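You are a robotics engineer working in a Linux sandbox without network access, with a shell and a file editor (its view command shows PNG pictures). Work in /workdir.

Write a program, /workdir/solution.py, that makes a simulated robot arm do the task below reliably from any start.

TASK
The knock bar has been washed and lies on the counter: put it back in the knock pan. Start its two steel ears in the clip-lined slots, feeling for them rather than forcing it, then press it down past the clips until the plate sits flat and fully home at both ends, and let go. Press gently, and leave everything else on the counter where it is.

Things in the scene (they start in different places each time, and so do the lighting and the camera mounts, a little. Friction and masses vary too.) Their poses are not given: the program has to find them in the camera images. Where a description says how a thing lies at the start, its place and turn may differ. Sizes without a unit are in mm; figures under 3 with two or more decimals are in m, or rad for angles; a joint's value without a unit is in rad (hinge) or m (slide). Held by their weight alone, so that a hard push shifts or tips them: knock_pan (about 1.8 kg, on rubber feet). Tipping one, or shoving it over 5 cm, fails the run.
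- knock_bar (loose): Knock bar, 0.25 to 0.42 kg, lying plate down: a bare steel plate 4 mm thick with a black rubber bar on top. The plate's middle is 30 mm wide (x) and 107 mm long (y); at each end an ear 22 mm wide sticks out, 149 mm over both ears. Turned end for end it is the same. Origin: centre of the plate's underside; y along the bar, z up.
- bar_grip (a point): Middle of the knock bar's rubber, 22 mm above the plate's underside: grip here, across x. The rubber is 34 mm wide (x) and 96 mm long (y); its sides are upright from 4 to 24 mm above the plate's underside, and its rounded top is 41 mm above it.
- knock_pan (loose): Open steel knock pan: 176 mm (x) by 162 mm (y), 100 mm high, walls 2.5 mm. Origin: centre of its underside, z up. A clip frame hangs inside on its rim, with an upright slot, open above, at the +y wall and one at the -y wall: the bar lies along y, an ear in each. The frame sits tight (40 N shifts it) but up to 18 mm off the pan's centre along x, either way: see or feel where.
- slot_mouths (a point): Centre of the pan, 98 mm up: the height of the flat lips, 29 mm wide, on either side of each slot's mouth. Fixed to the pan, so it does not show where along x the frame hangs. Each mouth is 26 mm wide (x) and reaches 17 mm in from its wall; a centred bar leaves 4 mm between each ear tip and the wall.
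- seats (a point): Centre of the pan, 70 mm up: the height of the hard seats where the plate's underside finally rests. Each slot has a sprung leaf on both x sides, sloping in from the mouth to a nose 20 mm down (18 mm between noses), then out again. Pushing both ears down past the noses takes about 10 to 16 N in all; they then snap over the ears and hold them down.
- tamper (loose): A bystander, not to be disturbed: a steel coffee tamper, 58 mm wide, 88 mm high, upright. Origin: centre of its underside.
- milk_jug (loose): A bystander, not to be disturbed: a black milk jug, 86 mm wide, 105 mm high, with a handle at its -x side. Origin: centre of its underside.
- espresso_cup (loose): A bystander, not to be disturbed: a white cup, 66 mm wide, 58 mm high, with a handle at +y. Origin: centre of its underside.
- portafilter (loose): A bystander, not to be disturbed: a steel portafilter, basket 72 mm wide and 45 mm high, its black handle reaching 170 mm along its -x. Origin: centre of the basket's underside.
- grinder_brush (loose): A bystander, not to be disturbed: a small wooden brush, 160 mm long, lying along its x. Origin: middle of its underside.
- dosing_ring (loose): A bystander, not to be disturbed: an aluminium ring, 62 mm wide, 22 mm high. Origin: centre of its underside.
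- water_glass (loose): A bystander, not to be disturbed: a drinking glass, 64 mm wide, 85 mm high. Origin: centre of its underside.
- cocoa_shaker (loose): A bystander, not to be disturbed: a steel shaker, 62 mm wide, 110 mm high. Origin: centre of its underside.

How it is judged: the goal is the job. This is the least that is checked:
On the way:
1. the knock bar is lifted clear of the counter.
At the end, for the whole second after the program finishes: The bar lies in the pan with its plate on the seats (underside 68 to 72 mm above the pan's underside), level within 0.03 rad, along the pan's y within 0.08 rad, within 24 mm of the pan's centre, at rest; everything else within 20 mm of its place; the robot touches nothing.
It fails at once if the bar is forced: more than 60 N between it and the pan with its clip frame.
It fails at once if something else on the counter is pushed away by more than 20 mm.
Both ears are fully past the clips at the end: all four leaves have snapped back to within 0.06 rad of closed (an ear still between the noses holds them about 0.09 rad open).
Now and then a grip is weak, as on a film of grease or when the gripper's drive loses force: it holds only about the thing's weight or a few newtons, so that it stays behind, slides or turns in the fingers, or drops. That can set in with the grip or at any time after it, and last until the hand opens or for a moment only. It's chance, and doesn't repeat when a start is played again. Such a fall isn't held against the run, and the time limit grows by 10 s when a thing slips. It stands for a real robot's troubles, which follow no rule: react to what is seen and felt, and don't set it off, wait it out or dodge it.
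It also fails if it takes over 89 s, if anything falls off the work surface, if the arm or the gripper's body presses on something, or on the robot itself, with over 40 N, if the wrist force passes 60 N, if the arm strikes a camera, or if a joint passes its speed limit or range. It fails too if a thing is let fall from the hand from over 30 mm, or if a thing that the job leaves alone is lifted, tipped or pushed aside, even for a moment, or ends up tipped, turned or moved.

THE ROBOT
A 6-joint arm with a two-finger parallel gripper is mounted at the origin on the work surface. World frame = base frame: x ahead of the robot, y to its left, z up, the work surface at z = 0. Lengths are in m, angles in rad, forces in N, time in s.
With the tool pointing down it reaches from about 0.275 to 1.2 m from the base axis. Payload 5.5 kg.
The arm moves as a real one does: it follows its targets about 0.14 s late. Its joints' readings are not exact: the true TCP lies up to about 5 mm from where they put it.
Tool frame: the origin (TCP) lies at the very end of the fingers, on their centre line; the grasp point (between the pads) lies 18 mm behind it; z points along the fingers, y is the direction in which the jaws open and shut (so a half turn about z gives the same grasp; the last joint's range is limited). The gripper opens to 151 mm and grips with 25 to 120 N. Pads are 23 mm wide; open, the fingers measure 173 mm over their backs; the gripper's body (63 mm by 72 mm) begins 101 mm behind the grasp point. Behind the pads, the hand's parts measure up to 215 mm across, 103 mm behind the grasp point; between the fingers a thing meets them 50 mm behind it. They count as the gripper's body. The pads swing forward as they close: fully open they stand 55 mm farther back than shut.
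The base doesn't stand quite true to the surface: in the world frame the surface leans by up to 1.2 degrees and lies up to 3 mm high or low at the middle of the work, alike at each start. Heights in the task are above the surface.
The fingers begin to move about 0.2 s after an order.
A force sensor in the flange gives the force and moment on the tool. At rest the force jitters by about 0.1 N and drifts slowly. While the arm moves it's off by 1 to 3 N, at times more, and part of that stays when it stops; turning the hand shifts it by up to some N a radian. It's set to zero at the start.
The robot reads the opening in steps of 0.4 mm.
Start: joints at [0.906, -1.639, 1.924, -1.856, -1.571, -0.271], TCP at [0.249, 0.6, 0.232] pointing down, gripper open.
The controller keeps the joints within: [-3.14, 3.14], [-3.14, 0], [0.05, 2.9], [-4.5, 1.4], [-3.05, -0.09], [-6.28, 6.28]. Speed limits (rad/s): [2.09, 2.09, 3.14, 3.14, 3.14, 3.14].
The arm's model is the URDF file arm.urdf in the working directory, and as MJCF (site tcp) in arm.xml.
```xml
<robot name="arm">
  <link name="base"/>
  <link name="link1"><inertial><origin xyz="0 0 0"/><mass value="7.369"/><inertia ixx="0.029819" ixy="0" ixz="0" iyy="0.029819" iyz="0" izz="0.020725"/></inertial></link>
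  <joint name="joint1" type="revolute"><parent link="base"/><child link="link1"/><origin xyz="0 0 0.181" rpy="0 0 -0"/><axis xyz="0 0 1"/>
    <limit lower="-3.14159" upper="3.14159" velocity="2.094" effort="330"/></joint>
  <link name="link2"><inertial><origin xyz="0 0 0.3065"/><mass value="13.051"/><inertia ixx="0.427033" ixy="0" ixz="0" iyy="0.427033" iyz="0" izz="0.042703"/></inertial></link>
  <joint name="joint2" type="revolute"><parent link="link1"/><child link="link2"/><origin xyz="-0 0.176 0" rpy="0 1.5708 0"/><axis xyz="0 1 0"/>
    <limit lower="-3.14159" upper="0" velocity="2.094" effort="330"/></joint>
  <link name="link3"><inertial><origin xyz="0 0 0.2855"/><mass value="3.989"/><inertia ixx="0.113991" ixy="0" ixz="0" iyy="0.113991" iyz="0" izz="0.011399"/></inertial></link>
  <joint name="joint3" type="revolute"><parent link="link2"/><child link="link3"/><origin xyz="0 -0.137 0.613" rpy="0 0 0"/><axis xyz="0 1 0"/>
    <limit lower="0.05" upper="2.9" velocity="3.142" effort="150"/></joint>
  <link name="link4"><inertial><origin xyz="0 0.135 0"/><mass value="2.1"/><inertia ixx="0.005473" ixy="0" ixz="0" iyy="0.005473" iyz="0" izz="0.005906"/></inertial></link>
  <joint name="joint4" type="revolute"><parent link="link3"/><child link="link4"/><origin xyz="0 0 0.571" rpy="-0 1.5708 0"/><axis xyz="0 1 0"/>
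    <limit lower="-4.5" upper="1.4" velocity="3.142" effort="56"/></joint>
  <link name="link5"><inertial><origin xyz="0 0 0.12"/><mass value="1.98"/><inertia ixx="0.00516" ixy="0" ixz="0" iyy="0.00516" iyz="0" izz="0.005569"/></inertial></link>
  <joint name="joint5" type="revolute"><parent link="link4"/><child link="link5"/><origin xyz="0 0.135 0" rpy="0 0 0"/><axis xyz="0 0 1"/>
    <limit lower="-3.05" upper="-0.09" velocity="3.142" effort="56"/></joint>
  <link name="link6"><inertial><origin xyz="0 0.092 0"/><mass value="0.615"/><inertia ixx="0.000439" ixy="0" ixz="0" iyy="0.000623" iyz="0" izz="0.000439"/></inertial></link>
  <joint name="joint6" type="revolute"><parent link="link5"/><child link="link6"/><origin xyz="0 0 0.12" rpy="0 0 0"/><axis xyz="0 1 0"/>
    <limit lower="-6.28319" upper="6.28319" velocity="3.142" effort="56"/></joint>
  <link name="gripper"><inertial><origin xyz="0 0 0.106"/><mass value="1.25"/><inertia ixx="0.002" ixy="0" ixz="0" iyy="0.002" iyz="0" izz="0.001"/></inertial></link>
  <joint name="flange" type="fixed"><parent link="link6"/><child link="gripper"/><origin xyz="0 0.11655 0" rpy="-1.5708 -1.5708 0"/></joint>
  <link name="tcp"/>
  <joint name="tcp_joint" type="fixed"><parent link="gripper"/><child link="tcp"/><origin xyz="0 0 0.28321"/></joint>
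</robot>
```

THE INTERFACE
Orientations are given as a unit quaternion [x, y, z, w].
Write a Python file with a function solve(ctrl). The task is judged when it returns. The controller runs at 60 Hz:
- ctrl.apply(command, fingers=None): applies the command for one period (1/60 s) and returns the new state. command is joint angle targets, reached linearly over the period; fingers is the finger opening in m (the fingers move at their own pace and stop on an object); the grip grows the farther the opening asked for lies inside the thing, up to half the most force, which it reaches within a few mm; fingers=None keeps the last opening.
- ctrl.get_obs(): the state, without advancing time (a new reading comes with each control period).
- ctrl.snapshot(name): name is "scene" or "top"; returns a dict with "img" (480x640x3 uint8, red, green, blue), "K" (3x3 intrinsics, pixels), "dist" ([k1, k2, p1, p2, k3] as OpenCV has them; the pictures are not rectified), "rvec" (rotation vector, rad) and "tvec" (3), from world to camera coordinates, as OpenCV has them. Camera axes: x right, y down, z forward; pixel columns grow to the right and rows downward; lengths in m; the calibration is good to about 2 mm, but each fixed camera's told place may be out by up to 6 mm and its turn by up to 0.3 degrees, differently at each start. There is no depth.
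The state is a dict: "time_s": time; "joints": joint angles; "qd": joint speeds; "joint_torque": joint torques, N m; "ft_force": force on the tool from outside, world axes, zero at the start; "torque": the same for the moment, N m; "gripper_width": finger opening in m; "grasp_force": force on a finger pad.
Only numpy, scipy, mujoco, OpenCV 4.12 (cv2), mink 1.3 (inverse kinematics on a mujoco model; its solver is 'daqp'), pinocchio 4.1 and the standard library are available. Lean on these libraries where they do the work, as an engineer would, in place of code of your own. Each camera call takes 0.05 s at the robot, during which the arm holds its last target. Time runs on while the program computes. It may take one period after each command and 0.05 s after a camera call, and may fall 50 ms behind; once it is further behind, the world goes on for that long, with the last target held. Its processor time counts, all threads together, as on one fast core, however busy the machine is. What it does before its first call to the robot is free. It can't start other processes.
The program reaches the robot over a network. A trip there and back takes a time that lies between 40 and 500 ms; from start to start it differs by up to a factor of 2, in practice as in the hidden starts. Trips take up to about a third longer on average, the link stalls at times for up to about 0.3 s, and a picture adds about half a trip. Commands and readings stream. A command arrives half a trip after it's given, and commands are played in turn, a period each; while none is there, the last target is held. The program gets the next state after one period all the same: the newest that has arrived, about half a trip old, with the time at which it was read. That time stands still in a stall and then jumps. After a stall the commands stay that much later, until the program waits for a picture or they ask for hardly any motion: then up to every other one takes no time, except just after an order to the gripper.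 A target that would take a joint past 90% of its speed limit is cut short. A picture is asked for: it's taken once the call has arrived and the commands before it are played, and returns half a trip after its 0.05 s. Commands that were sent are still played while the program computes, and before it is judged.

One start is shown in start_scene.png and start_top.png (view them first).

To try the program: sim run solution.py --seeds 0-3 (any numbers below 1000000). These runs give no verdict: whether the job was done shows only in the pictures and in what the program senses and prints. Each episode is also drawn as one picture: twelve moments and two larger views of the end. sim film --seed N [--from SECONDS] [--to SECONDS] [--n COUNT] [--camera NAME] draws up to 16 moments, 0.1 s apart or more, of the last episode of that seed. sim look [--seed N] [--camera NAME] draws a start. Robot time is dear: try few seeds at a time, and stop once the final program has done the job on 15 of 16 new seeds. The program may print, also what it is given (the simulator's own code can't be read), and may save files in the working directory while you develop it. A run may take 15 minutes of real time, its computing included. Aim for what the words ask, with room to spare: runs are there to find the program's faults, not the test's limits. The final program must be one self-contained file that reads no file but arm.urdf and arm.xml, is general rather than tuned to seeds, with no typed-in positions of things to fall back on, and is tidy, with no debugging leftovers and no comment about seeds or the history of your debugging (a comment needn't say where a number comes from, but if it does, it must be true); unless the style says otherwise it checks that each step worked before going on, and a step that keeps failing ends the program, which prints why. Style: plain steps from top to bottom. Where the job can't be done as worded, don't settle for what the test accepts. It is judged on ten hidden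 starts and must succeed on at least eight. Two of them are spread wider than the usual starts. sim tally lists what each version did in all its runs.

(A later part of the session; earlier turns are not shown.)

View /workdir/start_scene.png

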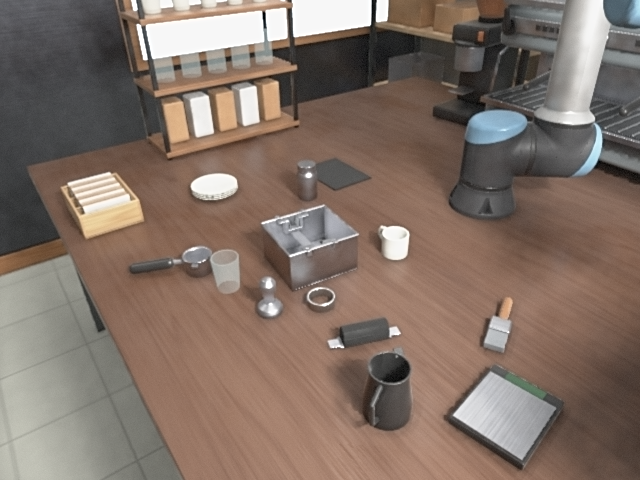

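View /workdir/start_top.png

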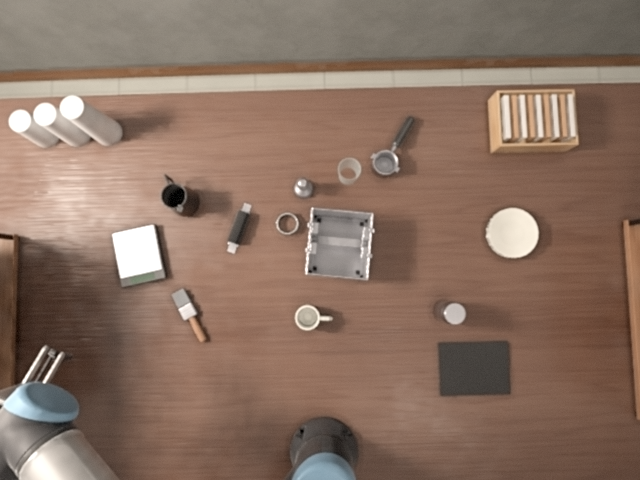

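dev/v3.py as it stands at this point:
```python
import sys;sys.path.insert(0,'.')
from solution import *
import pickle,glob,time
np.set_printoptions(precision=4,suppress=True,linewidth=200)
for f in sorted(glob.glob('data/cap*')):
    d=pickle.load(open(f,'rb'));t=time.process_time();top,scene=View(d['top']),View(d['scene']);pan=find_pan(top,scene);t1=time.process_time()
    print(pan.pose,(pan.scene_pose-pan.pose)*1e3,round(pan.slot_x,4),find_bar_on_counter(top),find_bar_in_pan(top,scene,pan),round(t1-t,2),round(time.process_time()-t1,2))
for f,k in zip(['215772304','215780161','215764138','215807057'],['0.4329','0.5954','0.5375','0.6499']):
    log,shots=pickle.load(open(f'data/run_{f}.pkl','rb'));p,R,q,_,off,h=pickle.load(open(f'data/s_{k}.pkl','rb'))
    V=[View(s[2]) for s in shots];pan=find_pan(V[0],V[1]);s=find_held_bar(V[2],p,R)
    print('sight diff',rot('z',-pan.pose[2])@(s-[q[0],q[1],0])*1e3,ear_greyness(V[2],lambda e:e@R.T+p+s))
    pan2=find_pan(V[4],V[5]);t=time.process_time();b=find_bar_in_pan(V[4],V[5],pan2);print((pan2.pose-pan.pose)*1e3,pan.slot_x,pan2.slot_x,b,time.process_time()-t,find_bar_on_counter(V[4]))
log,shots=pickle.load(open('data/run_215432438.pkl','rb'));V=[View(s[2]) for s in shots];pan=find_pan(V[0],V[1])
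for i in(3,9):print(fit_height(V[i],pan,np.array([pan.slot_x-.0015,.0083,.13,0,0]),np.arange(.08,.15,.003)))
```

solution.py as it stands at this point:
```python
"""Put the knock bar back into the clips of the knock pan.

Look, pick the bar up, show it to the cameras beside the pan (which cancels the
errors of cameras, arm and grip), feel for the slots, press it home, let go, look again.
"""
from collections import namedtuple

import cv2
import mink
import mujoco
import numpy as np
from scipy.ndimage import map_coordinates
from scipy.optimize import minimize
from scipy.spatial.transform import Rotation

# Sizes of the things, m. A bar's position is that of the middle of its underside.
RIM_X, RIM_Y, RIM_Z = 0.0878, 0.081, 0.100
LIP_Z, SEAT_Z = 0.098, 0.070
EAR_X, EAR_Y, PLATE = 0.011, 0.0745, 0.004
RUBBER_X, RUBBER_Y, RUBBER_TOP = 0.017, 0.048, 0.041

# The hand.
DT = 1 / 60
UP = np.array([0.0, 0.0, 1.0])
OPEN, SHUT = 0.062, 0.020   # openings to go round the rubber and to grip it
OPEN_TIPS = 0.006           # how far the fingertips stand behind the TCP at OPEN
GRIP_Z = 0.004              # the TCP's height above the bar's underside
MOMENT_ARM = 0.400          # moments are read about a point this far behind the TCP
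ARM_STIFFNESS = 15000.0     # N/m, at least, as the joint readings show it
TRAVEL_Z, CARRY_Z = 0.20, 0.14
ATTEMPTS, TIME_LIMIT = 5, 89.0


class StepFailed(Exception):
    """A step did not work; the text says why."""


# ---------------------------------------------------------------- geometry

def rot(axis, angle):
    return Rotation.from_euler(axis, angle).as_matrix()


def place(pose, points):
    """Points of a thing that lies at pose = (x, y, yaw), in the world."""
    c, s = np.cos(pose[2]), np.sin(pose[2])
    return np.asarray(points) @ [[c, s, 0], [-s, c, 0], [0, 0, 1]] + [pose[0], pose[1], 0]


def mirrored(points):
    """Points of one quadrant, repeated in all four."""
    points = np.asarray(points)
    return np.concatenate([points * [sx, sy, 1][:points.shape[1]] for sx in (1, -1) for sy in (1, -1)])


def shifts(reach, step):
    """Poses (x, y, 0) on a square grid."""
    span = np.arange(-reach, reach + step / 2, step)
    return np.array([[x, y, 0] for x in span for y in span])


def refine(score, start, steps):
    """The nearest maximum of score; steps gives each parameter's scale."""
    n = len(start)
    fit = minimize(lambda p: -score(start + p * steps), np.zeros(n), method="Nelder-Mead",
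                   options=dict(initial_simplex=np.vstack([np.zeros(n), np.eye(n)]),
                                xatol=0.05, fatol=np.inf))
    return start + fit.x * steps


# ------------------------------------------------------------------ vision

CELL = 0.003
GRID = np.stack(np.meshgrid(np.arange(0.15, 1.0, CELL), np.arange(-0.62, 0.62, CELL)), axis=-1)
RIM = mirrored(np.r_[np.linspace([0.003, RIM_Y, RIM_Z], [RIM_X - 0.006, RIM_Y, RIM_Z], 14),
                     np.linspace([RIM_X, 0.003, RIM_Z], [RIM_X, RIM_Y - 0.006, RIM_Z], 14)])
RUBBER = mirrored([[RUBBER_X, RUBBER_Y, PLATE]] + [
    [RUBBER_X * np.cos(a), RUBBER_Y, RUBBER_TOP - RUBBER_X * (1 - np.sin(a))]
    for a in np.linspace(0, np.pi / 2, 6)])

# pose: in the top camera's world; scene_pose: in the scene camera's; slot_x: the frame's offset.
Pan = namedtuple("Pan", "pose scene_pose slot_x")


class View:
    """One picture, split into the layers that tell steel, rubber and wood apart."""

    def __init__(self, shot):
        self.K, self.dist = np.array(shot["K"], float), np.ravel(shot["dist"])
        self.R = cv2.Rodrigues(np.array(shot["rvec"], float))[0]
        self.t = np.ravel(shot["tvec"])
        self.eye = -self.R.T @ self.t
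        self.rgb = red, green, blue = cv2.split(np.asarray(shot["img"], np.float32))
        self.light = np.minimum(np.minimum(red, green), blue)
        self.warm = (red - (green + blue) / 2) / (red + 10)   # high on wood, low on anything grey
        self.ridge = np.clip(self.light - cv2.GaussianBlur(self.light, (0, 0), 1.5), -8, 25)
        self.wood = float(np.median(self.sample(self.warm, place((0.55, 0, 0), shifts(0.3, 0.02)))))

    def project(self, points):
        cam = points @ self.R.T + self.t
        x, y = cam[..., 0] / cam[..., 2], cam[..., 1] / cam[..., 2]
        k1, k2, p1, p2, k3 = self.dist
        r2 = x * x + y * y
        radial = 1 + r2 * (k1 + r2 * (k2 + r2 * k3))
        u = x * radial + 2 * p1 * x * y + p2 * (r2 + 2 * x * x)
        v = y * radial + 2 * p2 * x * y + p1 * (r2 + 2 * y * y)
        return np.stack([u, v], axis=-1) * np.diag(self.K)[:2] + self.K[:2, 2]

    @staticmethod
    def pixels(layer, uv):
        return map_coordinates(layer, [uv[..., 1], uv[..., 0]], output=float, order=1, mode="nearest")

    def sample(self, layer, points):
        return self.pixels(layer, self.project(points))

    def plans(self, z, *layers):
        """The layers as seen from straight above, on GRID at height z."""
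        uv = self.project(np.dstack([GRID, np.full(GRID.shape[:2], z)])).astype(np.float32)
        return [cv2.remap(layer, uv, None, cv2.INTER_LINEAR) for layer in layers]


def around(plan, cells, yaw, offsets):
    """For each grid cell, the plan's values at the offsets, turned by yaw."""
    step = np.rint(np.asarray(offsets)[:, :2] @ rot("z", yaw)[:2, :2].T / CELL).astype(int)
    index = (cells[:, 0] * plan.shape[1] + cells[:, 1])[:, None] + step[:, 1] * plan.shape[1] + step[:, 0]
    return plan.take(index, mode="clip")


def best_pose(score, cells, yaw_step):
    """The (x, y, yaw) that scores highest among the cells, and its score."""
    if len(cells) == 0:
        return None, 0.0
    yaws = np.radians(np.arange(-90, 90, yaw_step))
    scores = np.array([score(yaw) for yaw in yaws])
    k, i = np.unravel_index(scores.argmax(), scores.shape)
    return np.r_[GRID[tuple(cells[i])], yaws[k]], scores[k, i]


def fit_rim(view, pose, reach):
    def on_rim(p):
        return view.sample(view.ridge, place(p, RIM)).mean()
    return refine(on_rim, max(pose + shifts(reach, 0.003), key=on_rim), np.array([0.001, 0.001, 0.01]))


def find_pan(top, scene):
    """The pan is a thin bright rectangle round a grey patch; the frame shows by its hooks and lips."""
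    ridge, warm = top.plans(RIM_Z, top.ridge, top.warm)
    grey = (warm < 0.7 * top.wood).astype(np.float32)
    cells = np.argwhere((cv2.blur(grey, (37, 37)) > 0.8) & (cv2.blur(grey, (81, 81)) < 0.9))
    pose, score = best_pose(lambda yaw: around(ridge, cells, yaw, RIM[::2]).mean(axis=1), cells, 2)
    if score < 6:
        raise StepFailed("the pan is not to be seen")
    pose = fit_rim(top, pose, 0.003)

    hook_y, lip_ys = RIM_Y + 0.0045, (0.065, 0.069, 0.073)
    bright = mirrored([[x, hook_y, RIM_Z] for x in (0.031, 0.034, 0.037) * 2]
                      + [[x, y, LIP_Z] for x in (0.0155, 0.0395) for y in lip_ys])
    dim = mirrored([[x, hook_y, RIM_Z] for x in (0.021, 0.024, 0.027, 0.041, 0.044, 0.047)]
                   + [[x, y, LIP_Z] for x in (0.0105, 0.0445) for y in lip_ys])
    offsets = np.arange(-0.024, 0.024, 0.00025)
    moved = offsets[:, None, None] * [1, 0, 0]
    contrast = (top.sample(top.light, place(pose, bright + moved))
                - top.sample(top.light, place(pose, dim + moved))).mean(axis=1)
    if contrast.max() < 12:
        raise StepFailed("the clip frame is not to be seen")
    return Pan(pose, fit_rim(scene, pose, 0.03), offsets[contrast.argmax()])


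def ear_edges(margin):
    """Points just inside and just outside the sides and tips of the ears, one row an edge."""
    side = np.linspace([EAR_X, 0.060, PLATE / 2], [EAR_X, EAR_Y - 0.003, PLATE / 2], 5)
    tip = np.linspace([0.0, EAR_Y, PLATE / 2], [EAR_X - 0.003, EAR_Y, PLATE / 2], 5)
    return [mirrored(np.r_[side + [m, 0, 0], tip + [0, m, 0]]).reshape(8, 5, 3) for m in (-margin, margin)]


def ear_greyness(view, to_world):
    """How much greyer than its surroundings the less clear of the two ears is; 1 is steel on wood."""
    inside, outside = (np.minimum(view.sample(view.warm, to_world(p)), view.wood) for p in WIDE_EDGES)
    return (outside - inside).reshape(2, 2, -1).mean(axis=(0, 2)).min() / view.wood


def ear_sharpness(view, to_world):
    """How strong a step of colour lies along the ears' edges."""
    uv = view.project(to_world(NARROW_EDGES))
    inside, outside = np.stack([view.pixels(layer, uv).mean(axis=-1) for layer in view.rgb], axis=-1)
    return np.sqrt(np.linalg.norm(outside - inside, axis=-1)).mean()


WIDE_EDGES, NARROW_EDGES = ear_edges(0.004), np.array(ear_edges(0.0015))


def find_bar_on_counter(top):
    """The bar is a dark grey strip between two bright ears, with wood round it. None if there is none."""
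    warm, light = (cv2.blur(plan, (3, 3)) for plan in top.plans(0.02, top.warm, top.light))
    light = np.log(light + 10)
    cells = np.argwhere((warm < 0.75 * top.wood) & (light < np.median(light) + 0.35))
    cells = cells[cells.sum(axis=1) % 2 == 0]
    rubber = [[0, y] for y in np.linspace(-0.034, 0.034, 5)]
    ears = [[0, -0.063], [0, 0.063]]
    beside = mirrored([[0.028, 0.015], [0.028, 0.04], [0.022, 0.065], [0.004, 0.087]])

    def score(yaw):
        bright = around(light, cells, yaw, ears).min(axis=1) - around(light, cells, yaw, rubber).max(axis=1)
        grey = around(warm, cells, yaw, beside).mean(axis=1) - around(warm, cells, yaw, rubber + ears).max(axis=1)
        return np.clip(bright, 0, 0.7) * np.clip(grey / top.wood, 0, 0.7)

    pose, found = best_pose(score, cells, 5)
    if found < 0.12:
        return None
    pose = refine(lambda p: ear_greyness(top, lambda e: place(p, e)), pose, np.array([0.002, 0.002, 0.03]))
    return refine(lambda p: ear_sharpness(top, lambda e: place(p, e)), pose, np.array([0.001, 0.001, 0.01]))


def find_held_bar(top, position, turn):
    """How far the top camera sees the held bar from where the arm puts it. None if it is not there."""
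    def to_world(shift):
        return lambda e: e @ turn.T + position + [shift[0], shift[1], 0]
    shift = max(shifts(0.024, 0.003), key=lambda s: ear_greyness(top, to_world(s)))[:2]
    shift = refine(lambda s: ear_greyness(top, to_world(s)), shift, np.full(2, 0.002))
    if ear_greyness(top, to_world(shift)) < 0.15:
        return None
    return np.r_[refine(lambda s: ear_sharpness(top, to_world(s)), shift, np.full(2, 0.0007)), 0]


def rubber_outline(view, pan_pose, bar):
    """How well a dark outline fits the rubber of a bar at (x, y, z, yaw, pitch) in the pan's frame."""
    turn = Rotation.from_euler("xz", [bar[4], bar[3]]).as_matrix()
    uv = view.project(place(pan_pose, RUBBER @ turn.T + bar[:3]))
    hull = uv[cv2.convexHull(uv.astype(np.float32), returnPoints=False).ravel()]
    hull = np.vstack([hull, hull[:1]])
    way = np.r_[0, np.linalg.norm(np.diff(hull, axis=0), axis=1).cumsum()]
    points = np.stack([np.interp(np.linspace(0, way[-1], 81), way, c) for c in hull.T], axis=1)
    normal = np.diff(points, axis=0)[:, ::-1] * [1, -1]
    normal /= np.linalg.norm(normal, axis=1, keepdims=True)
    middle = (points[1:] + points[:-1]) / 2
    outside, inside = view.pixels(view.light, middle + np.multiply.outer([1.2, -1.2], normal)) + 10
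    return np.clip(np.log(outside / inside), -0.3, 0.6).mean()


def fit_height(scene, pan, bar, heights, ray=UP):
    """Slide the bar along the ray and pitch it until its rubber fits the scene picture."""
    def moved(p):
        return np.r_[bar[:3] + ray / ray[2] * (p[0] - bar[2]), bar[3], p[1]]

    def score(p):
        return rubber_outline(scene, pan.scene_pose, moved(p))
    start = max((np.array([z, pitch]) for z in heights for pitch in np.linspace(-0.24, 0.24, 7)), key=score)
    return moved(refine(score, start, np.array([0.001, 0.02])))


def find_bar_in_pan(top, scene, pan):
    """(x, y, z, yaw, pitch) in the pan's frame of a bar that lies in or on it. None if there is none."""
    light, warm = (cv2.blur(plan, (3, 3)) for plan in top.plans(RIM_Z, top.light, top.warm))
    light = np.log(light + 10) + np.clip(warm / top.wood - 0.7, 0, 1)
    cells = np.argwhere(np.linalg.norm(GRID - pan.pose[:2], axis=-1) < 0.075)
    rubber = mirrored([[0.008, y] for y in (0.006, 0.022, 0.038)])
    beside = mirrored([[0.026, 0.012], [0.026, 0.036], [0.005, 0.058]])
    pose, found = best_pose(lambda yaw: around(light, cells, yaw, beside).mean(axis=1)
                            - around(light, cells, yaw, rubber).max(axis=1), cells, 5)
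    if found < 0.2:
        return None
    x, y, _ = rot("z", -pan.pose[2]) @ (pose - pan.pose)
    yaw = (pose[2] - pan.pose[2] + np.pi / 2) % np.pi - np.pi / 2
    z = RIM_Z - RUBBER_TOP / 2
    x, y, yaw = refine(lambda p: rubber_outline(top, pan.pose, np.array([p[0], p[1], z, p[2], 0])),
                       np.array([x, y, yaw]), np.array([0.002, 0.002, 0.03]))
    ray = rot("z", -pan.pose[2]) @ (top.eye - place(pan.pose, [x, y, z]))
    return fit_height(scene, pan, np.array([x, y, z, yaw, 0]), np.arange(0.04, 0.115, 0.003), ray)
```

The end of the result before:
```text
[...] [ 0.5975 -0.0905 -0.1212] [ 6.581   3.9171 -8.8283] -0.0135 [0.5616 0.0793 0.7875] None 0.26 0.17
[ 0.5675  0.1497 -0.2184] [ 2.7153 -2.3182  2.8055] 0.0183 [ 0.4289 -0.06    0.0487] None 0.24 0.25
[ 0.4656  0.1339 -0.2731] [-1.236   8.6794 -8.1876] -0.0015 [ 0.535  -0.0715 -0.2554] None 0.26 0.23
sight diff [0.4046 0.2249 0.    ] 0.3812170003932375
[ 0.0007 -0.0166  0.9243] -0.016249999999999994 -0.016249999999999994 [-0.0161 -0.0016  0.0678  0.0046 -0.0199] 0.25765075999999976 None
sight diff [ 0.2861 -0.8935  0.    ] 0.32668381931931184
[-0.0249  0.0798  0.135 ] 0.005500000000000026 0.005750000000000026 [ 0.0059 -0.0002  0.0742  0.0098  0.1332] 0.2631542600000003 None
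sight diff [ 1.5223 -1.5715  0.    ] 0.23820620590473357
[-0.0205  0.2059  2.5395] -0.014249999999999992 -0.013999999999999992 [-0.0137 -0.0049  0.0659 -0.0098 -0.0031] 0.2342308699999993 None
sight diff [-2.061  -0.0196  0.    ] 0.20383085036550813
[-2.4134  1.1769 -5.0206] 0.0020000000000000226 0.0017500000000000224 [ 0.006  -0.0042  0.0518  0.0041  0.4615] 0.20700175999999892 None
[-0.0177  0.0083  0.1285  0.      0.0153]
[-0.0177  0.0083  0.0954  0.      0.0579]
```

```bash
cd /workdir; python3 - <<'E'
s=open('solution.py').read()
s=s[:s.index('def rubber_outline')]
s+='''def rubber_outline(view, pan_pose, bar):
    """How well a dark outline fits the rubber of a bar at (x, y, yaw, z) in the pan's frame."""
    uv = view.project(place(pan_pose, place(bar, RUBBER + bar[3] * UP)))
    hull = uv[cv2.convexHull(uv.astype(np.float32), returnPoints=False).ravel()]
    hull = np.vstack([hull, hull[:1]])
    way = np.r_[0, np.linalg.norm(np.diff(hull, axis=0), axis=1).cumsum()]
    points = np.stack([np.interp(np.linspace(0, way[-1], 81), way, c) for c in hull.T], axis=1)
    normal = np.diff(points, axis=0)[:, ::-1] * [1, -1]
    normal /= np.linalg.norm(normal, axis=1, keepdims=True)
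    middle = (points[1:] + points[:-1]) / 2
    outside, inside = view.pixels(view.light, middle + np.multiply.outer([1.2, -1.2], normal)) + 10
    return np.clip(np.log(outside / inside), -0.3, 0.6).mean()


def fit_height(scene, pan, bar, heights, ray=UP):
    """Slide the bar along the ray until its rubber fits the scene picture."""
    bars = bar + np.outer(heights - bar[3], [ray[0], ray[1], 0, ray[2]]) / ray[2]
    return max(bars, key=lambda b: rubber_outline(scene, pan.scene_pose, b))


def find_bar_in_pan(top, scene, pan):
    """(x, y, yaw, z) in the pan's frame of a bar that lies in or on it. None if there is none."""
    light, warm = (cv2.blur(plan, (3, 3)) for plan in top.plans(RIM_Z, top.light, top.warm))
    light = np.log(light + 10) + np.clip(warm / top.wood - 0.7, 0, 1)
    cells = np.argwhere(np.linalg.norm(GRID - pan.pose[:2], axis=-1) < 0.075)
    rubber = mirrored([[0.008, y] for y in (0.006, 0.022, 0.038)])
    beside = mirrored([[0.026, 0.012], [0.026, 0.036], [0.005, 0.058]])
    pose, found = best_pose(lambda yaw: around(light, cells, yaw, beside).mean(axis=1)
                            - around(light, cells, yaw, rubber).max(axis=1), cells, 5)
    x, y, yaw = rot("z", -pan.pose[2]) @ (pose - pan.pose)
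    z = RIM_Z - RUBBER_TOP / 2
    bar = np.r_[refine(lambda p: rubber_outline(top, pan.pose, np.r_[p, z]),
                       np.array([x, y, half_turn_near(yaw, 0)]), np.array([0.002, 0.002, 0.03])), z]
    print(found, rubber_outline(top, pan.pose, bar))
    if rubber_outline(top, pan.pose, bar) < 0.25:
        return None
    ray = rot("z", -pan.pose[2]) @ (top.eye - place(pan.pose, [bar[0], bar[1], z]))
    return fit_height(scene, pan, bar, np.arange(0.04, 0.115, 0.001), ray)
'''
s=s.replace('''def mirrored(''','''def half_turn_near(yaw, other):
    """The yaw, give or take half turns, that lies nearest to the other."""
    return other + (yaw - other + np.pi / 2) % np.pi - np.pi / 2


def mirrored(''',1)
open('solution.py','w').write(s)
s=open('dev/v3.py').read()
s=s.replace("pan.slot_x-.0015,.0083,.13,0,0]),np.arange(.08,.15,.003)","pan.slot_x-.0015,.0083,0,.13]),np.arange(.08,.15,.001)")
s=s.replace("for f,k in zip",'''ims=[]
def ov(v,pp,b):
    img=cv2.merge(v.rgb[::-1]).astype(np.uint8);uv=v.project(place(pp,place(b,RUBBER+b[3]*UP)));c=np.round(uv.mean(0)).astype(int)
    im=cv2.resize(img[c[1]-45:c[1]+45,c[0]-45:c[0]+45],None,fx=5,fy=5,interpolation=cv2.INTER_CUBIC)
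    cv2.polylines(im,[cv2.convexHull(((uv-c+45.5)*5).astype(np.int32))],True,(0,255,0))
    for u in v.project(place(pp,RIM)): cv2.circle(im,tuple(((u-c+45.5)*5).astype(int).tolist()),1,(0,0,255))
    return im
for f,k in zip''').replace("find_bar_on_counter(V[4]))","find_bar_on_counter(V[4]));ims.append(np.vstack([ov(V[4],pan2.pose,b),ov(V[5],pan2.scene_pose,b)]))")+"cv2.imwrite('/tmp/z.png',np.hstack(ims))\n"
open('dev/v3.py','w').write(s)
E
python3 dev/v3.py
```

View /tmp/z.png

```text
0.25396252 0.21851449627356895
[0.4329 0.2649 0.4418] [15.0395 -0.3372  1.6112] -0.0162 [ 0.5988 -0.1003 -1.3584] None 0.26 0.28
0.09514046 0.18013872220646676
[ 0.5953 -0.2327 -0.4131] [-2.3214 18.8329 14.4537] 0.0055 [ 0.5957  0.1998 -1.3068] None 0.21 0.23
0.12700415 0.2042214621913943
[0.5375 0.1317 0.0794] [ 2.3839  8.0336 -0.057 ] -0.0142 [ 0.4715 -0.2205  0.4169] None 0.22 0.26
0.031743526 0.08965884771142697
[ 0.4548 -0.2181 -0.4896] [-12.4705  -2.6219  -2.9065] 0.0153 [ 0.657   0.1188 -0.9097] None 0.24 0.25
0.12320471 0.21884227055567998
[ 0.6498 -0.1792 -0.4235] [ 2.5263 -1.9237 19.0434] 0.002 [ 0.5097  0.2371 -0.0858] None 0.23 0.32
0.03146553 0.08532364180105736
[ 0.5975 -0.0905 -0.1212] [ 6.581   3.9171 -8.8283] -0.0135 [0.5616 0.0793 0.7875] None 0.27 0.25
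0.100188255 0.18146430942224423
[ 0.5675  0.1497 -0.2184] [ 2.7153 -2.3182  2.8055] 0.0183 [ 0.4289 -0.06    0.0487] None 0.23 0.24
0.12284994 0.10185030631430843
[ 0.4656  0.1339 -0.2731] [-1.236   8.6794 -8.1876] -0.0015 [ 0.535  -0.0715 -0.2554] None 0.2 0.23
sight diff [0.4046 0.2249 0.    ] 0.3812170003932375
0.52202415 0.3602519210831172
[ 0.0007 -0.0166  0.9243] -0.016249999999999994 -0.016249999999999994 [-0.016  -0.0014  0.0046  0.067 ] 0.11559230099999951 None
sight diff [ 0.2861 -0.8935  0.    ] 0.32668381931931184
0.44280767 0.25532392654430397
[-0.0249  0.0798  0.135 ] 0.005500000000000026 0.005750000000000026 [ 0.0073 -0.0013  0.0098  0.067 ] 0.11612721099999934 None
sight diff [ 1.5223 -1.5715  0.    ] 0.23820620590473357
0.35451365 0.36439343520237594
[-0.0205  0.2059  2.5395] -0.014249999999999992 -0.013999999999999992 [-0.0137 -0.0049 -0.0098  0.066 ] 0.10044987000000027 None
sight diff [-2.061  -0.0196  0.    ] 0.20383085036550813
0.45193338 0.3464382656529749
[-2.4134  1.1769 -5.0206] 0.0020000000000000226 0.0017500000000000224 [ 0.0012 -0.0029  0.0041  0.075 ] 0.12744778999999973 None
[-0.0177  0.0083  0.      0.129 ]
[-0.0177  0.0083  0.      0.096 ]
```

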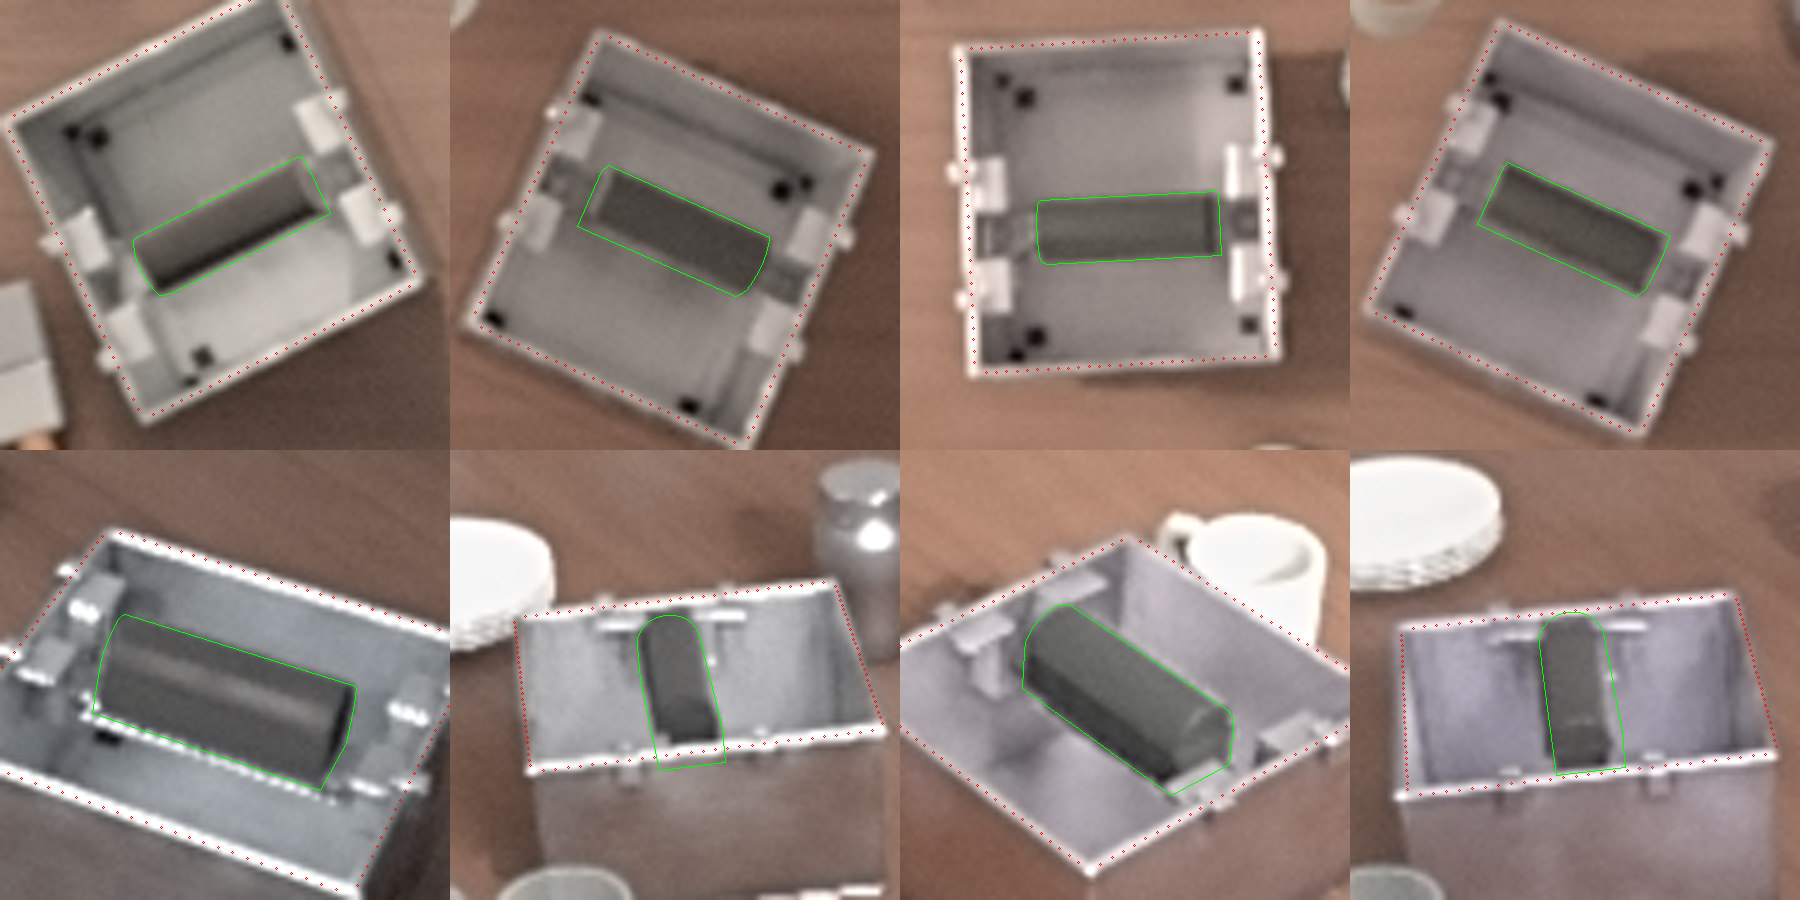

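```bash
cd /workdir; python3 - <<'E'
s=open('solution.py').read()
s=s[:s.index('def find_held_bar')]
s=s.replace('''RUBBER = mirrored([[RUBBER_X, RUBBER_Y, PLATE]] + [
    [RUBBER_X * np.cos(a), RUBBER_Y, RUBBER_TOP - RUBBER_X * (1 - np.sin(a))]
    for a in np.linspace(0, np.pi / 2, 6)])
''','''SHEEN = 0.0015   # the rubber's dark part looks this much smaller than it is, all round
RUBBER = mirrored([[RUBBER_X - SHEEN, RUBBER_Y - SHEEN, PLATE + SHEEN]] + [
    [(RUBBER_X - SHEEN) * np.cos(a), RUBBER_Y - SHEEN, RUBBER_TOP - RUBBER_X + (RUBBER_X - SHEEN) * np.sin(a)]
    for a in np.linspace(0, np.pi / 2, 6)])
''')
s+='''def pitched(points, pitch):
    """Points of the bar after it has turned between the pads."""
    pivot = 0.015 * UP
    return (points - pivot) @ rot("x", pitch).T + pivot


def find_held_bar(top, position, turn):
    """How far the top camera sees the held bar from where the arm puts it, and its pitch in the fingers.

    None if its ears are not to be seen.
    """
    def to_world(p):
        return lambda e: pitched(e, p[2]) @ turn.T + position + [p[0], p[1], 0]

    def greyness(p):
        return ear_greyness(top, to_world(p))

    fit = max(shifts(0.021, 0.0035), key=greyness)
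    if greyness(fit) < 0.15:
        fit = max((s + [0, 0, pitch] for s in shifts(0.02, 0.005) for pitch in (-0.7, -0.45, -0.2, 0.2, 0.45, 0.7)),
                  key=greyness)
    fit = refine(greyness, fit, np.array([0.002, 0.002, 0.05]))
    print("grey", greyness(fit), fit)
    if greyness(fit) < 0.15:
        return None
    fit = refine(lambda p: ear_sharpness(top, to_world(p)), fit, np.array([0.0007, 0.0007, 0.03]))
    print("sharp", fit)
    return fit * [1, 1, 0], fit[2] if abs(fit[2]) > 0.08 else 0.0


def rubber_outline(view, pan_pose, bar, underside=True):
    """How well a dark outline fits the rubber of a bar at (x, y, yaw, z) in the pan's frame."""
    uv = view.project(place(pan_pose, place(bar, RUBBER + bar[3] * UP)))
    hull = uv[cv2.convexHull(uv.astype(np.float32), returnPoints=False).ravel()]
    hull = np.vstack([hull, hull[:1]])
    way = np.r_[0, np.linalg.norm(np.diff(hull, axis=0), axis=1).cumsum()]
    points = np.stack([np.interp(np.linspace(0, way[-1], 81), way, c) for c in hull.T], axis=1)
    normal = np.diff(points, axis=0)[:, ::-1] * [1, -1]
    normal /= np.linalg.norm(normal, axis=1, keepdims=True)
    middle = (points[1:] + points[:-1]) / 2
    outside, inside = view.pixels(view.light, middle + np.multiply.outer([1.2, -1.2], normal)) + 10
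    return np.clip(np.log(outside / inside), -0.3, 0.6)[underside | (normal[:, 1] < 0.5)].mean()


def fit_height(scene, pan, bar, heights, ray=UP, underside=True):
    """Slide the bar along the ray until its rubber fits the scene picture."""
    bars = bar + np.outer(heights - bar[3], [ray[0], ray[1], 0, ray[2]]) / ray[2]
    return max(bars, key=lambda b: rubber_outline(scene, pan.scene_pose, b, underside))


def find_bar_in_pan(top, scene, empty, pan):
    """(x, y, yaw, z) in the pan's frame of a bar that lies in or on it. None if there is none.

    empty is the top view from before the bar was moved.
    """
    change, = top.plans(RIM_Z, cv2.blur(np.log((top.light + 10) / (empty.light + 10)), (3, 3)))
    cells = np.argwhere(np.linalg.norm(GRID - pan.pose[:2], axis=-1) < 0.075)
    rubber = mirrored([[0.007, y] for y in (0.006, 0.021, 0.036)])
    beside = mirrored([[0.027, 0.012], [0.027, 0.036], [0.005, 0.060]])
    pose, found = best_pose(lambda yaw: around(change, cells, yaw, beside).mean(axis=1)
                            - around(change, cells, yaw, rubber).mean(axis=1), cells, 5)
    print("in pan", found)
    if found < 0.2:
        return None
    x, y, yaw = rot("z", -pan.pose[2]) @ (pose - pan.pose)
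    z = RIM_Z - RUBBER_TOP / 2
    bar = np.r_[refine(lambda p: rubber_outline(top, pan.pose, np.r_[p, z]),
                       np.array([x, y, half_turn_near(yaw, 0)]), np.array([0.002, 0.002, 0.03])), z]
    ray = rot("z", -pan.pose[2]) @ (top.eye - place(pan.pose, [bar[0], bar[1], z]))
    return fit_height(scene, pan, bar, np.arange(0.03, 0.115, 0.001), ray, underside=False)


def showing_places(top, pan, start):
    """Poses (position, turn) for showing the held bar to the top camera, best first.

    They lie near the pan, over bare counter, with the hand leaning out of the camera's way.
    """
    room = mirrored([[x, y, 0] for x in (0.008, 0.025, 0.045, 0.065) for y in (0.015, 0.045, 0.07, 0.09)])
    behind_ears = mirrored([[x, y, 0] for x in (0.004, 0.014, 0.024) for y in (0.055, 0.07, 0.085)])
    level = rot("z", pan.pose[2])
    places = []
    for offset in shifts(0.25, 0.025):
        position = place(pan.pose, offset + CARRY_Z * UP)
        ray = level.T @ (top.eye - position)
        lean = np.arctan2(ray[0], ray[2]) - 0.4
        turn = level @ rot("y", lean)
        wrist = position + MOMENT_ARM * turn[:, 2]
        if np.linalg.norm(wrist[:2]) < 0.33 or lean < -0.75:
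            continue
        clutter = [(top.sample(top.warm, points) < 0.7 * top.wood).mean()
                   for points in (behind_ears @ turn.T + position, room @ level.T + position * [1, 1, 0])]
        cost = (3 * clutter[0] + clutter[1] + np.linalg.norm(offset) + 0.1 * abs(lean)
                + 0.3 * np.linalg.norm(position[:2] - start[:2]))
        places.append((cost, position, turn))
    chosen = []
    for _, position, turn in sorted(places, key=lambda p: p[0]):
        if len(chosen) < 3 and all(np.linalg.norm(position - other) > 0.07 for other, _ in chosen):
            chosen.append((position, turn))
    return chosen


# ----------------------------------------------------------------- the arm

# The hand in the bar's frame: pointing down, jaws along x.
HAND = np.array([[0.0, 1, 0], [1, 0, 0], [0, 0, -1]])


class Arm:
    """Straight-line moves of the TCP, and a slow descent that stops on contact."""

    def __init__(self, ctrl):
        model = mujoco.MjModel.from_xml_path("arm.xml")
        self.target, self.actual = mink.Configuration(model), mink.Configuration(model)
        self.task = mink.FrameTask("tcp", "site", position_cost=1.0, orientation_cost=0.5)
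        self.ctrl, self.state = ctrl, ctrl.get_obs()
        self.target.update(np.array(self.state["joints"]))
        self.position, self.turn = self.home = self.measured()
        self.fingers = None
        self.zero, self.sag = np.zeros(6), np.zeros(3)

    def measured(self):
        self.actual.update(np.array(self.state["joints"]))
        pose = self.actual.get_transform_frame_to_world("tcp", "site")
        return np.array(pose.translation()), pose.rotation().as_matrix()

    def wrench(self):
        return np.r_[self.state["ft_force"], self.state["torque"]] - self.zero

    def look(self, camera):
        return View(self.ctrl.snapshot(camera))

    def step(self, position=None, turn=None):
        """One control period."""
        self.position = self.position if position is None else np.array(position)
        self.turn = self.turn if turn is None else turn
        self.task.set_target(mink.SE3.from_rotation_and_translation(mink.SO3.from_matrix(self.turn), self.position))
        for _ in range(2):
            self.target.integrate_inplace(mink.solve_ik(self.target, [self.task], 1.0, "daqp", damping=1e-8), 1.0)
        self.state = self.ctrl.apply(self.target.q.copy(), self.fingers)

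    def move(self, position, turn=None, speed=0.5):
        start, start_turn = self.position, self.turn
        swing = np.zeros(3) if turn is None else Rotation.from_matrix(turn @ start_turn.T).as_rotvec()
        distance, angle = np.linalg.norm(position - start), np.linalg.norm(swing)
        duration = max(1.5 * distance / speed, np.sqrt(5 * distance), angle, np.sqrt(1.5 * angle), 0.15)
        for u in np.linspace(0, 1, int(duration / DT) + 1)[1:]:
            s = u * u * (3 - 2 * u)
            self.step(start + s * (position - start), Rotation.from_rotvec(s * swing).as_matrix() @ start_turn)

    def move_to_height(self, z, speed=0.5):
        self.move(np.r_[self.position[:2], z], speed=speed)

    def wait(self, condition, lasting, timeout=3.0):
        """Hold still until the readings have met the condition for some time; False if they never do."""
        since = None
        for _ in range(int(timeout / DT)):
            self.step()
            if not condition():
                since = None
            elif since is None:
                since = self.state["time_s"]
            elif self.state["time_s"] - since >= lasting:
                return True
        return False

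    def settle(self):
        self.wait(lambda: np.abs(self.state["joints"] - self.target.q).max() < 0.002
                  and np.abs(self.state["qd"]).max() < 0.008, 0.1)

    def tare(self):
        """Come to rest, touching nothing, and take the readings there as zero."""
        self.settle()
        readings = []
        for _ in range(10):
            self.step()
            readings.append(self.wrench())
        self.zero = self.zero + np.mean(readings, axis=0)
        self.sag = self.measured()[0] - self.position

    def descend(self, z, speed, limit, give_way=False):
        """Go down to z. If the force reaches the limit first, stop and return (height, wrench) there.

        The target never runs far ahead of the readings, so that a stalled link can't build up force.
        With give_way the hand yields to forces from the side.
        """
        recent = []
        for _ in range(int((4 * abs(self.position[2] - z) / speed + 3) / DT)):
            recent = recent[-2:] + [self.wrench()]
            wrench = np.mean(recent, axis=0)
            height = self.measured()[0][2] - self.sag[2]
            if wrench[2] > limit or np.linalg.norm(wrench[:2]) > 15:
                self.step(np.r_[self.position[:2], height])
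                return height, wrench
            lead = height - self.position[2] - max(wrench[2], 0) / ARM_STIFFNESS
            if self.position[2] <= z:
                return None
            velocity = -speed * UP if lead < 0.4 * speed else np.zeros(3)
            side = np.linalg.norm(wrench[:2])
            if give_way and side > 1 and lead < 0.6 * speed:
                velocity[:2] = wrench[:2] / side * min(0.0002 * (side - 1), 0.001)
            self.step(self.position + velocity * DT)
        raise StepFailed("the arm does not follow its targets")

    def open(self, width):
        self.fingers = width
        if not self.wait(lambda: abs(self.state["gripper_width"] - width) < 0.002, 0.03):
            raise StepFailed("the fingers do not reach their opening")

    def grip(self):
        self.fingers = SHUT
        return self.wait(lambda: self.holding() and self.state["grasp_force"] > 40, 0.15, timeout=2.0)

    def holding(self):
        return SHUT + 0.003 < self.state["gripper_width"] < 0.037


# --------------------------------------------------------------- the steps

def check_held(arm):
    if not arm.holding():
        raise StepFailed("the bar slipped out of the fingers")


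def hand_pose(position, turn, pitch=0.0):
    """Where the hand goes to hold the bar at this pose, if the bar has turned by pitch in the fingers."""
    return position + turn @ pitched(GRIP_Z * UP, -pitch), turn @ rot("x", -pitch) @ HAND


def reach_over(arm, pose, pan):
    """Bring the open hand over a bar at pose = (x, y, yaw)."""
    arm.fingers = OPEN
    arm.move(np.r_[pose[:2], TRAVEL_Z], rot("z", half_turn_near(pose[2], pan.pose[2])) @ HAND)


def feel_counter(arm):
    """Lower the fingers round the bar until their tips touch the counter; return its height."""
    arm.move_to_height(0.009 - OPEN_TIPS, speed=0.25)
    arm.tare()
    contact = arm.descend(-0.015 - OPEN_TIPS, 0.0016, limit=2)
    if contact is None:
        raise StepFailed("the counter is not to be felt")
    return contact[0] + OPEN_TIPS


def pick_up(arm, underside, counter):
    """Grip the bar, whose underside is at the given height, and lift it."""
    arm.move_to_height(underside + GRIP_Z, speed=0.1)
    arm.settle()
    if not arm.grip():
        arm.open(OPEN)
        if not arm.grip():
            raise StepFailed("the fingers get no firm grip on the bar")
    arm.move_to_height(counter + CARRY_Z + GRIP_Z, speed=0.25)
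    check_held(arm)


def show_bar(arm, top, pan, counter):
    """Show the held bar to the top camera; return its shift and pitch as find_held_bar does."""
    start = arm.position, arm.turn
    for position, turn in showing_places(top, pan, arm.position):
        position = position + counter * UP
        arm.move(*hand_pose(position, turn), speed=0.4)
        check_held(arm)
        arm.settle()
        seen = find_held_bar(arm.look("top"), position - counter * UP, turn)
        check_held(arm)
        if seen is not None:
            return seen
    arm.move(*start, speed=0.4)
    arm.tare()
    arm.descend(counter - 0.005, 0.012, limit=4)
    raise StepFailed("the held bar is not to be seen, so it was put down again")


def press(arm, ground):
    """Push the bar down the slots; ground is the TCP's height that would put its underside on the counter.

    Return False if it stops at the mouths, True if it is home.
    """
    if arm.descend(ground + LIP_Z - 0.007, 0.004, limit=9, give_way=True):
        return False
    contact = (arm.descend(ground + SEAT_Z + 0.009, 0.004, limit=PRESS_FORCE, give_way=True)
               or arm.descend(ground + SEAT_Z - 0.010, 0.0018, limit=PRESS_FORCE, give_way=True))
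    if contact is None:
        raise StepFailed("the bar gives way in the fingers instead of meeting the seats")
    height, wrench = contact
    if height > ground + SEAT_Z + 0.014:
        return False
    moment = wrench[3:] - np.cross(MOMENT_ARM * arm.turn[:, 2], wrench[:3])
    off_centre = abs(moment @ arm.turn[:, 1]) / wrench[2]
    print("seat", height - ground, wrench, off_centre)
    if wrench[2] < PRESS_FORCE or off_centre > 0.025:
        raise StepFailed("the bar does not bear evenly on both seats")
    return True


def insert(arm, pan, counter, shift, pitch):
    """Carry the bar over the slots, feel for them and press it home."""
    hover = RIM_Z + 0.028
    level = rot("z", pan.pose[2])
    position, turn = hand_pose(place(pan.pose, [pan.slot_x, 0, counter + CARRY_Z]) - shift, level, pitch)
    ground = position[2] - CARRY_Z
    arm.move(np.r_[position[:2], ground + hover], turn, speed=0.3)
    arm.settle()
    check_held(arm)

    seen = fit_height(arm.look("scene"), pan, np.array([pan.slot_x, 0, 0, hover]),
                      np.arange(hover - 0.026, hover + 0.008, 0.001))[3]
    print("hover", seen - hover)
    if seen < hover - 0.007:
        print(f"the bar hangs {1000 * (hover - seen):.0f} mm low in the fingers")
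        ground += hover - seen

    for aside in (0, 0.003, -0.003, 0.006, -0.006):
        arm.move_to_height(ground + LIP_Z + 0.009, speed=0.1)
        arm.move(np.r_[position[:2], arm.position[2]] + aside * level[:, 0])
        arm.tare()
        check_held(arm)
        if press(arm, ground):
            return
        print("the ears stopped on the lips")
    raise StepFailed("the ears do not find the slots")


def press_with_fingertips(arm, pan, bar, counter, shift):
    """Press home, with the shut fingers on its rubber, a bar that already sits in the slots."""
    ground = counter + RUBBER_TOP
    arm.fingers = 0.0
    arm.move(place(pan.pose, [pan.slot_x, 0, TRAVEL_Z]) - shift, rot("z", pan.pose[2] - np.pi / 2) @ HAND)
    arm.open(0.0)
    arm.move_to_height(ground + bar[3] + 0.016, speed=0.15)
    arm.tare()
    return press(arm, ground)


def let_go_and_leave(arm):
    if arm.fingers == SHUT:
        arm.open(0.052)
    arm.move_to_height(TRAVEL_Z, speed=0.25)
    arm.move(*arm.home)
    arm.settle()


def in_slots(pan, bar):
    x, y, yaw, z = bar
    return abs(x - pan.slot_x) < 0.005 and abs(y) < 0.01 and abs(yaw) < 0.06 and SEAT_Z - 0.012 < z < LIP_Z - 0.003


def solve(ctrl):
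    arm = Arm(ctrl)
    empty, counter, shift = None, 0.0, np.zeros(3)
    felt_home = blocked = False

    for attempt in range(ATTEMPTS + 1):
        # Look, with the arm out of the way.
        top, scene = arm.look("top"), arm.look("scene")
        try:
            pan = find_pan(top, scene)
        except StepFailed as why:
            print(f"Stopped: {why}.")
            return
        in_pan = find_bar_in_pan(top, scene, empty, pan) if empty else None
        empty = empty or top
        print("look", arm.state["time_s"], pan, in_pan)
        if felt_home and in_pan is not None and in_slots(pan, in_pan) and in_pan[3] < SEAT_Z + 0.008:
            print("Done: the bar was felt to meet both seats, and is seen there.")
            return
        if attempt == ATTEMPTS or arm.state["time_s"] > TIME_LIMIT - 10:
            print("Stopped: the bar is not home, and there is no time or attempt left.")
            return
        on_counter = find_bar_on_counter(top) if in_pan is None else None
        if on_counter is None and (in_pan is None or in_pan[3] < SEAT_Z - 0.012):
            print("Stopped: the bar is not to be seen lying anywhere that it can be gripped.")
            return

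        felt_home = False
        try:
            if in_pan is not None and in_slots(pan, in_pan) and not blocked:
                felt_home = press_with_fingertips(arm, pan, in_pan, counter, shift)
                blocked = not felt_home
            else:
                blocked = False
                if in_pan is None:
                    reach_over(arm, on_counter, pan)
                    counter = feel_counter(arm)
                    print("counter", counter, on_counter)
                    pick_up(arm, counter, counter)
                else:
                    x, y, _ = place(pan.pose, [in_pan[0], in_pan[1], 0]) - shift
                    reach_over(arm, (x, y, pan.pose[2] + in_pan[2]), pan)
                    pick_up(arm, counter + in_pan[3], counter)
                shift, pitch = show_bar(arm, top, pan, counter)
                insert(arm, pan, counter, shift, pitch)
                felt_home = True
        except StepFailed as why:
            print(f"Attempt {attempt + 1}: {why}.")
        let_go_and_leave(arm)
'''
s=s.replace("ATTEMPTS, TIME_LIMIT = 5, 89.0","PRESS_FORCE = 18.0          # N; with the bar's weight, well over what the clips take\nATTEMPTS, TIME_LIMIT = 5, 89.0")
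open('solution.py','w').write(s)
E
cat > dev/go.sh <<'E'
cd /workdir; cat solution.py dev/rec.py > dev/logged.py; sim run dev/logged.py --seeds $1 | tee -a dev/all.log
E
sed -i 's/    p=P()/    p=P(); np.set_printoptions(precision=4,suppress=True,linewidth=200)/' dev/rec.py
bash dev/go.sh 4-7
```

```text
seed 4: ran (43.37 s, 0.4 s of it while the program computed)
  peaks (forces smoothed over 0.04 s; joint_speed as a share of its limit): {'wrist_N': 20.44, 'joint_speed': 0.48}
  printed:
    look 0.0 Pan(pose=array([ 0.6498, -0.1792, -0.4235]), scene_pose=array([ 0.6523, -0.1812, -0.4045]), slot_x=np.float64(0.0020000000000000226)) None
    counter 0.00016373797650209333 [ 0.5097  0.2371 -0.0858]
    grey 0.2765799620537478 [-0.0009  0.0068 -0.1027]
    sharp [-0.0047  0.0023  0.0156]
    hover -0.009999999999999981
    the bar hangs 10 mm low in the fingers
    seat 0.06882173962505868 [-6.6505  3.4732 18.2835  1.4591  2.5119  0.0276] 0.006816715290357919
    in pan 0.63723963
    look 40.925 Pan(pose=array([ 0.6497, -0.1791, -0.4242]), scene_pose=array([ 0.6524, -0.1808, -0.4156]), slot_x=np.float64(0.0020000000000000226)) [ 0.0027 -0.0022 -0.0067  0.073 ]
    Done: the bar was felt to meet both seats, and is seen there.
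    data/run_216444127.pkl
seed 5: ran (42.31 s, 0.29 s of it while the program computed)
  peaks (forces smoothed over 0.04 s; joint_speed as a share of its limit): {'wrist_N': 24.73, 'joint_speed': 0.59}
  printed:
    look 0.0 Pan(pose=array([ 0.5675,  0.1497, -0.2184]), scene_pose=array([ 0.5703,  0.1474, -0.2156]), slot_x=np.float64(0.018250000000000037)) None
    counter 8.370364908421614e-05 [ 0.4289 -0.06    0.0487]
    grey 0.46558825986133767 [ 0.0001 -0.0031  0.0424]
    sharp [-0.0011 -0.0021  0.0028]
    hover -0.004999999999999977
    seat 0.07240740445618933 [-7.7546  0.3007 18.506   0.2197  2.9975 -0.0277] 0.006464578346901557
    in pan 0.7176773
    look 39.75 Pan(pose=array([ 0.5672,  0.1498, -0.2194]), scene_pose=array([ 0.5696,  0.1477, -0.2113]), slot_x=np.float64(0.018250000000000037)) [ 0.0172 -0.0024 -0.0011  0.069 ]
    Done: the bar was felt to meet both seats, and is seen there.
    data/run_216436766.pkl
seed 6: ran (40.09 s, 0.35 s of it while the program computed)
  peaks (forces smoothed over 0.04 s; joint_speed as a share of its limit): {'wrist_N': 21.87, 'joint_speed': 0.61}
  printed:
    look 0.0 Pan(pose=array([ 0.5975, -0.0905, -0.1212]), scene_pose=array([ 0.6041, -0.0866, -0.13  ]), slot_x=np.float64(-0.013499999999999991)) None
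    counter 0.0009053454342852155 [0.5616 0.0793 0.7875]
    grey 0.298705443677933 [ 0.0018 -0.0003 -0.1054]
    sharp [-0.0018 -0.0009 -0.012 ]
    hover -0.004999999999999977
    seat 0.07211672872020304 [-6.7027  2.5943 18.206   1.2296  2.5363 -0.1794] 0.011425278674399672
    in pan 0.7573223
    look 37.6833 Pan(pose=array([ 0.5974, -0.0905, -0.1225]), scene_pose=array([ 0.6041, -0.0867, -0.1304]), slot_x=np.float64(-0.013749999999999991)) [-0.0118 -0.0024  0.001   0.069 ]
    Done: the bar was felt to meet both seats, and is seen there.
    data/run_216432794.pkl
seed 7: ran (37.18 s, 0.33 s of it while the program computed)
  peaks (forces smoothed over 0.04 s; joint_speed as a share of its limit): {'wrist_N': 23.6, 'joint_speed': 0.53}
  printed:
    look 0.0 Pan(pose=array([ 0.4656,  0.1339, -0.2731]), scene_pose=array([ 0.4644,  0.1425, -0.2813]), slot_x=np.float64(-0.0014999999999999805)) None
    counter 0.001302269964321751 [ 0.535  -0.0715 -0.2554]
    grey 0.3588137127070941 [-0.0046  0.0018  0.0873]
    sharp [-0.0031  0.0003  0.0139]
    hover -0.004999999999999977
    seat 0.06986669438303068 [-7.6232  0.2877 18.3513  0.2513  2.938  -0.0746] 0.008785185881822451
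    in pan 0.64826906
    look 34.9167 Pan(pose=array([ 0.4652,  0.134 , -0.2729]), scene_pose=array([ 0.4643,  0.1426, -0.2816]), slot_x=np.float64(-0.0014999999999999805)) [-0.0001 -0.0028 -0.0098  0.068 ]
    Done: the bar was felt to meet both seats, and is seen there.
    data/run_216431713.pkl
seed 4 drawn, picture: /workdir/pics/film_18_4.png
seed 5 drawn, picture: /workdir/pics/film_18_5.png
seed 6 drawn, picture: /workdir/pics/film_18_6.png
seed 7 drawn, picture: /workdir/pics/film_18_7.png
4 run
```

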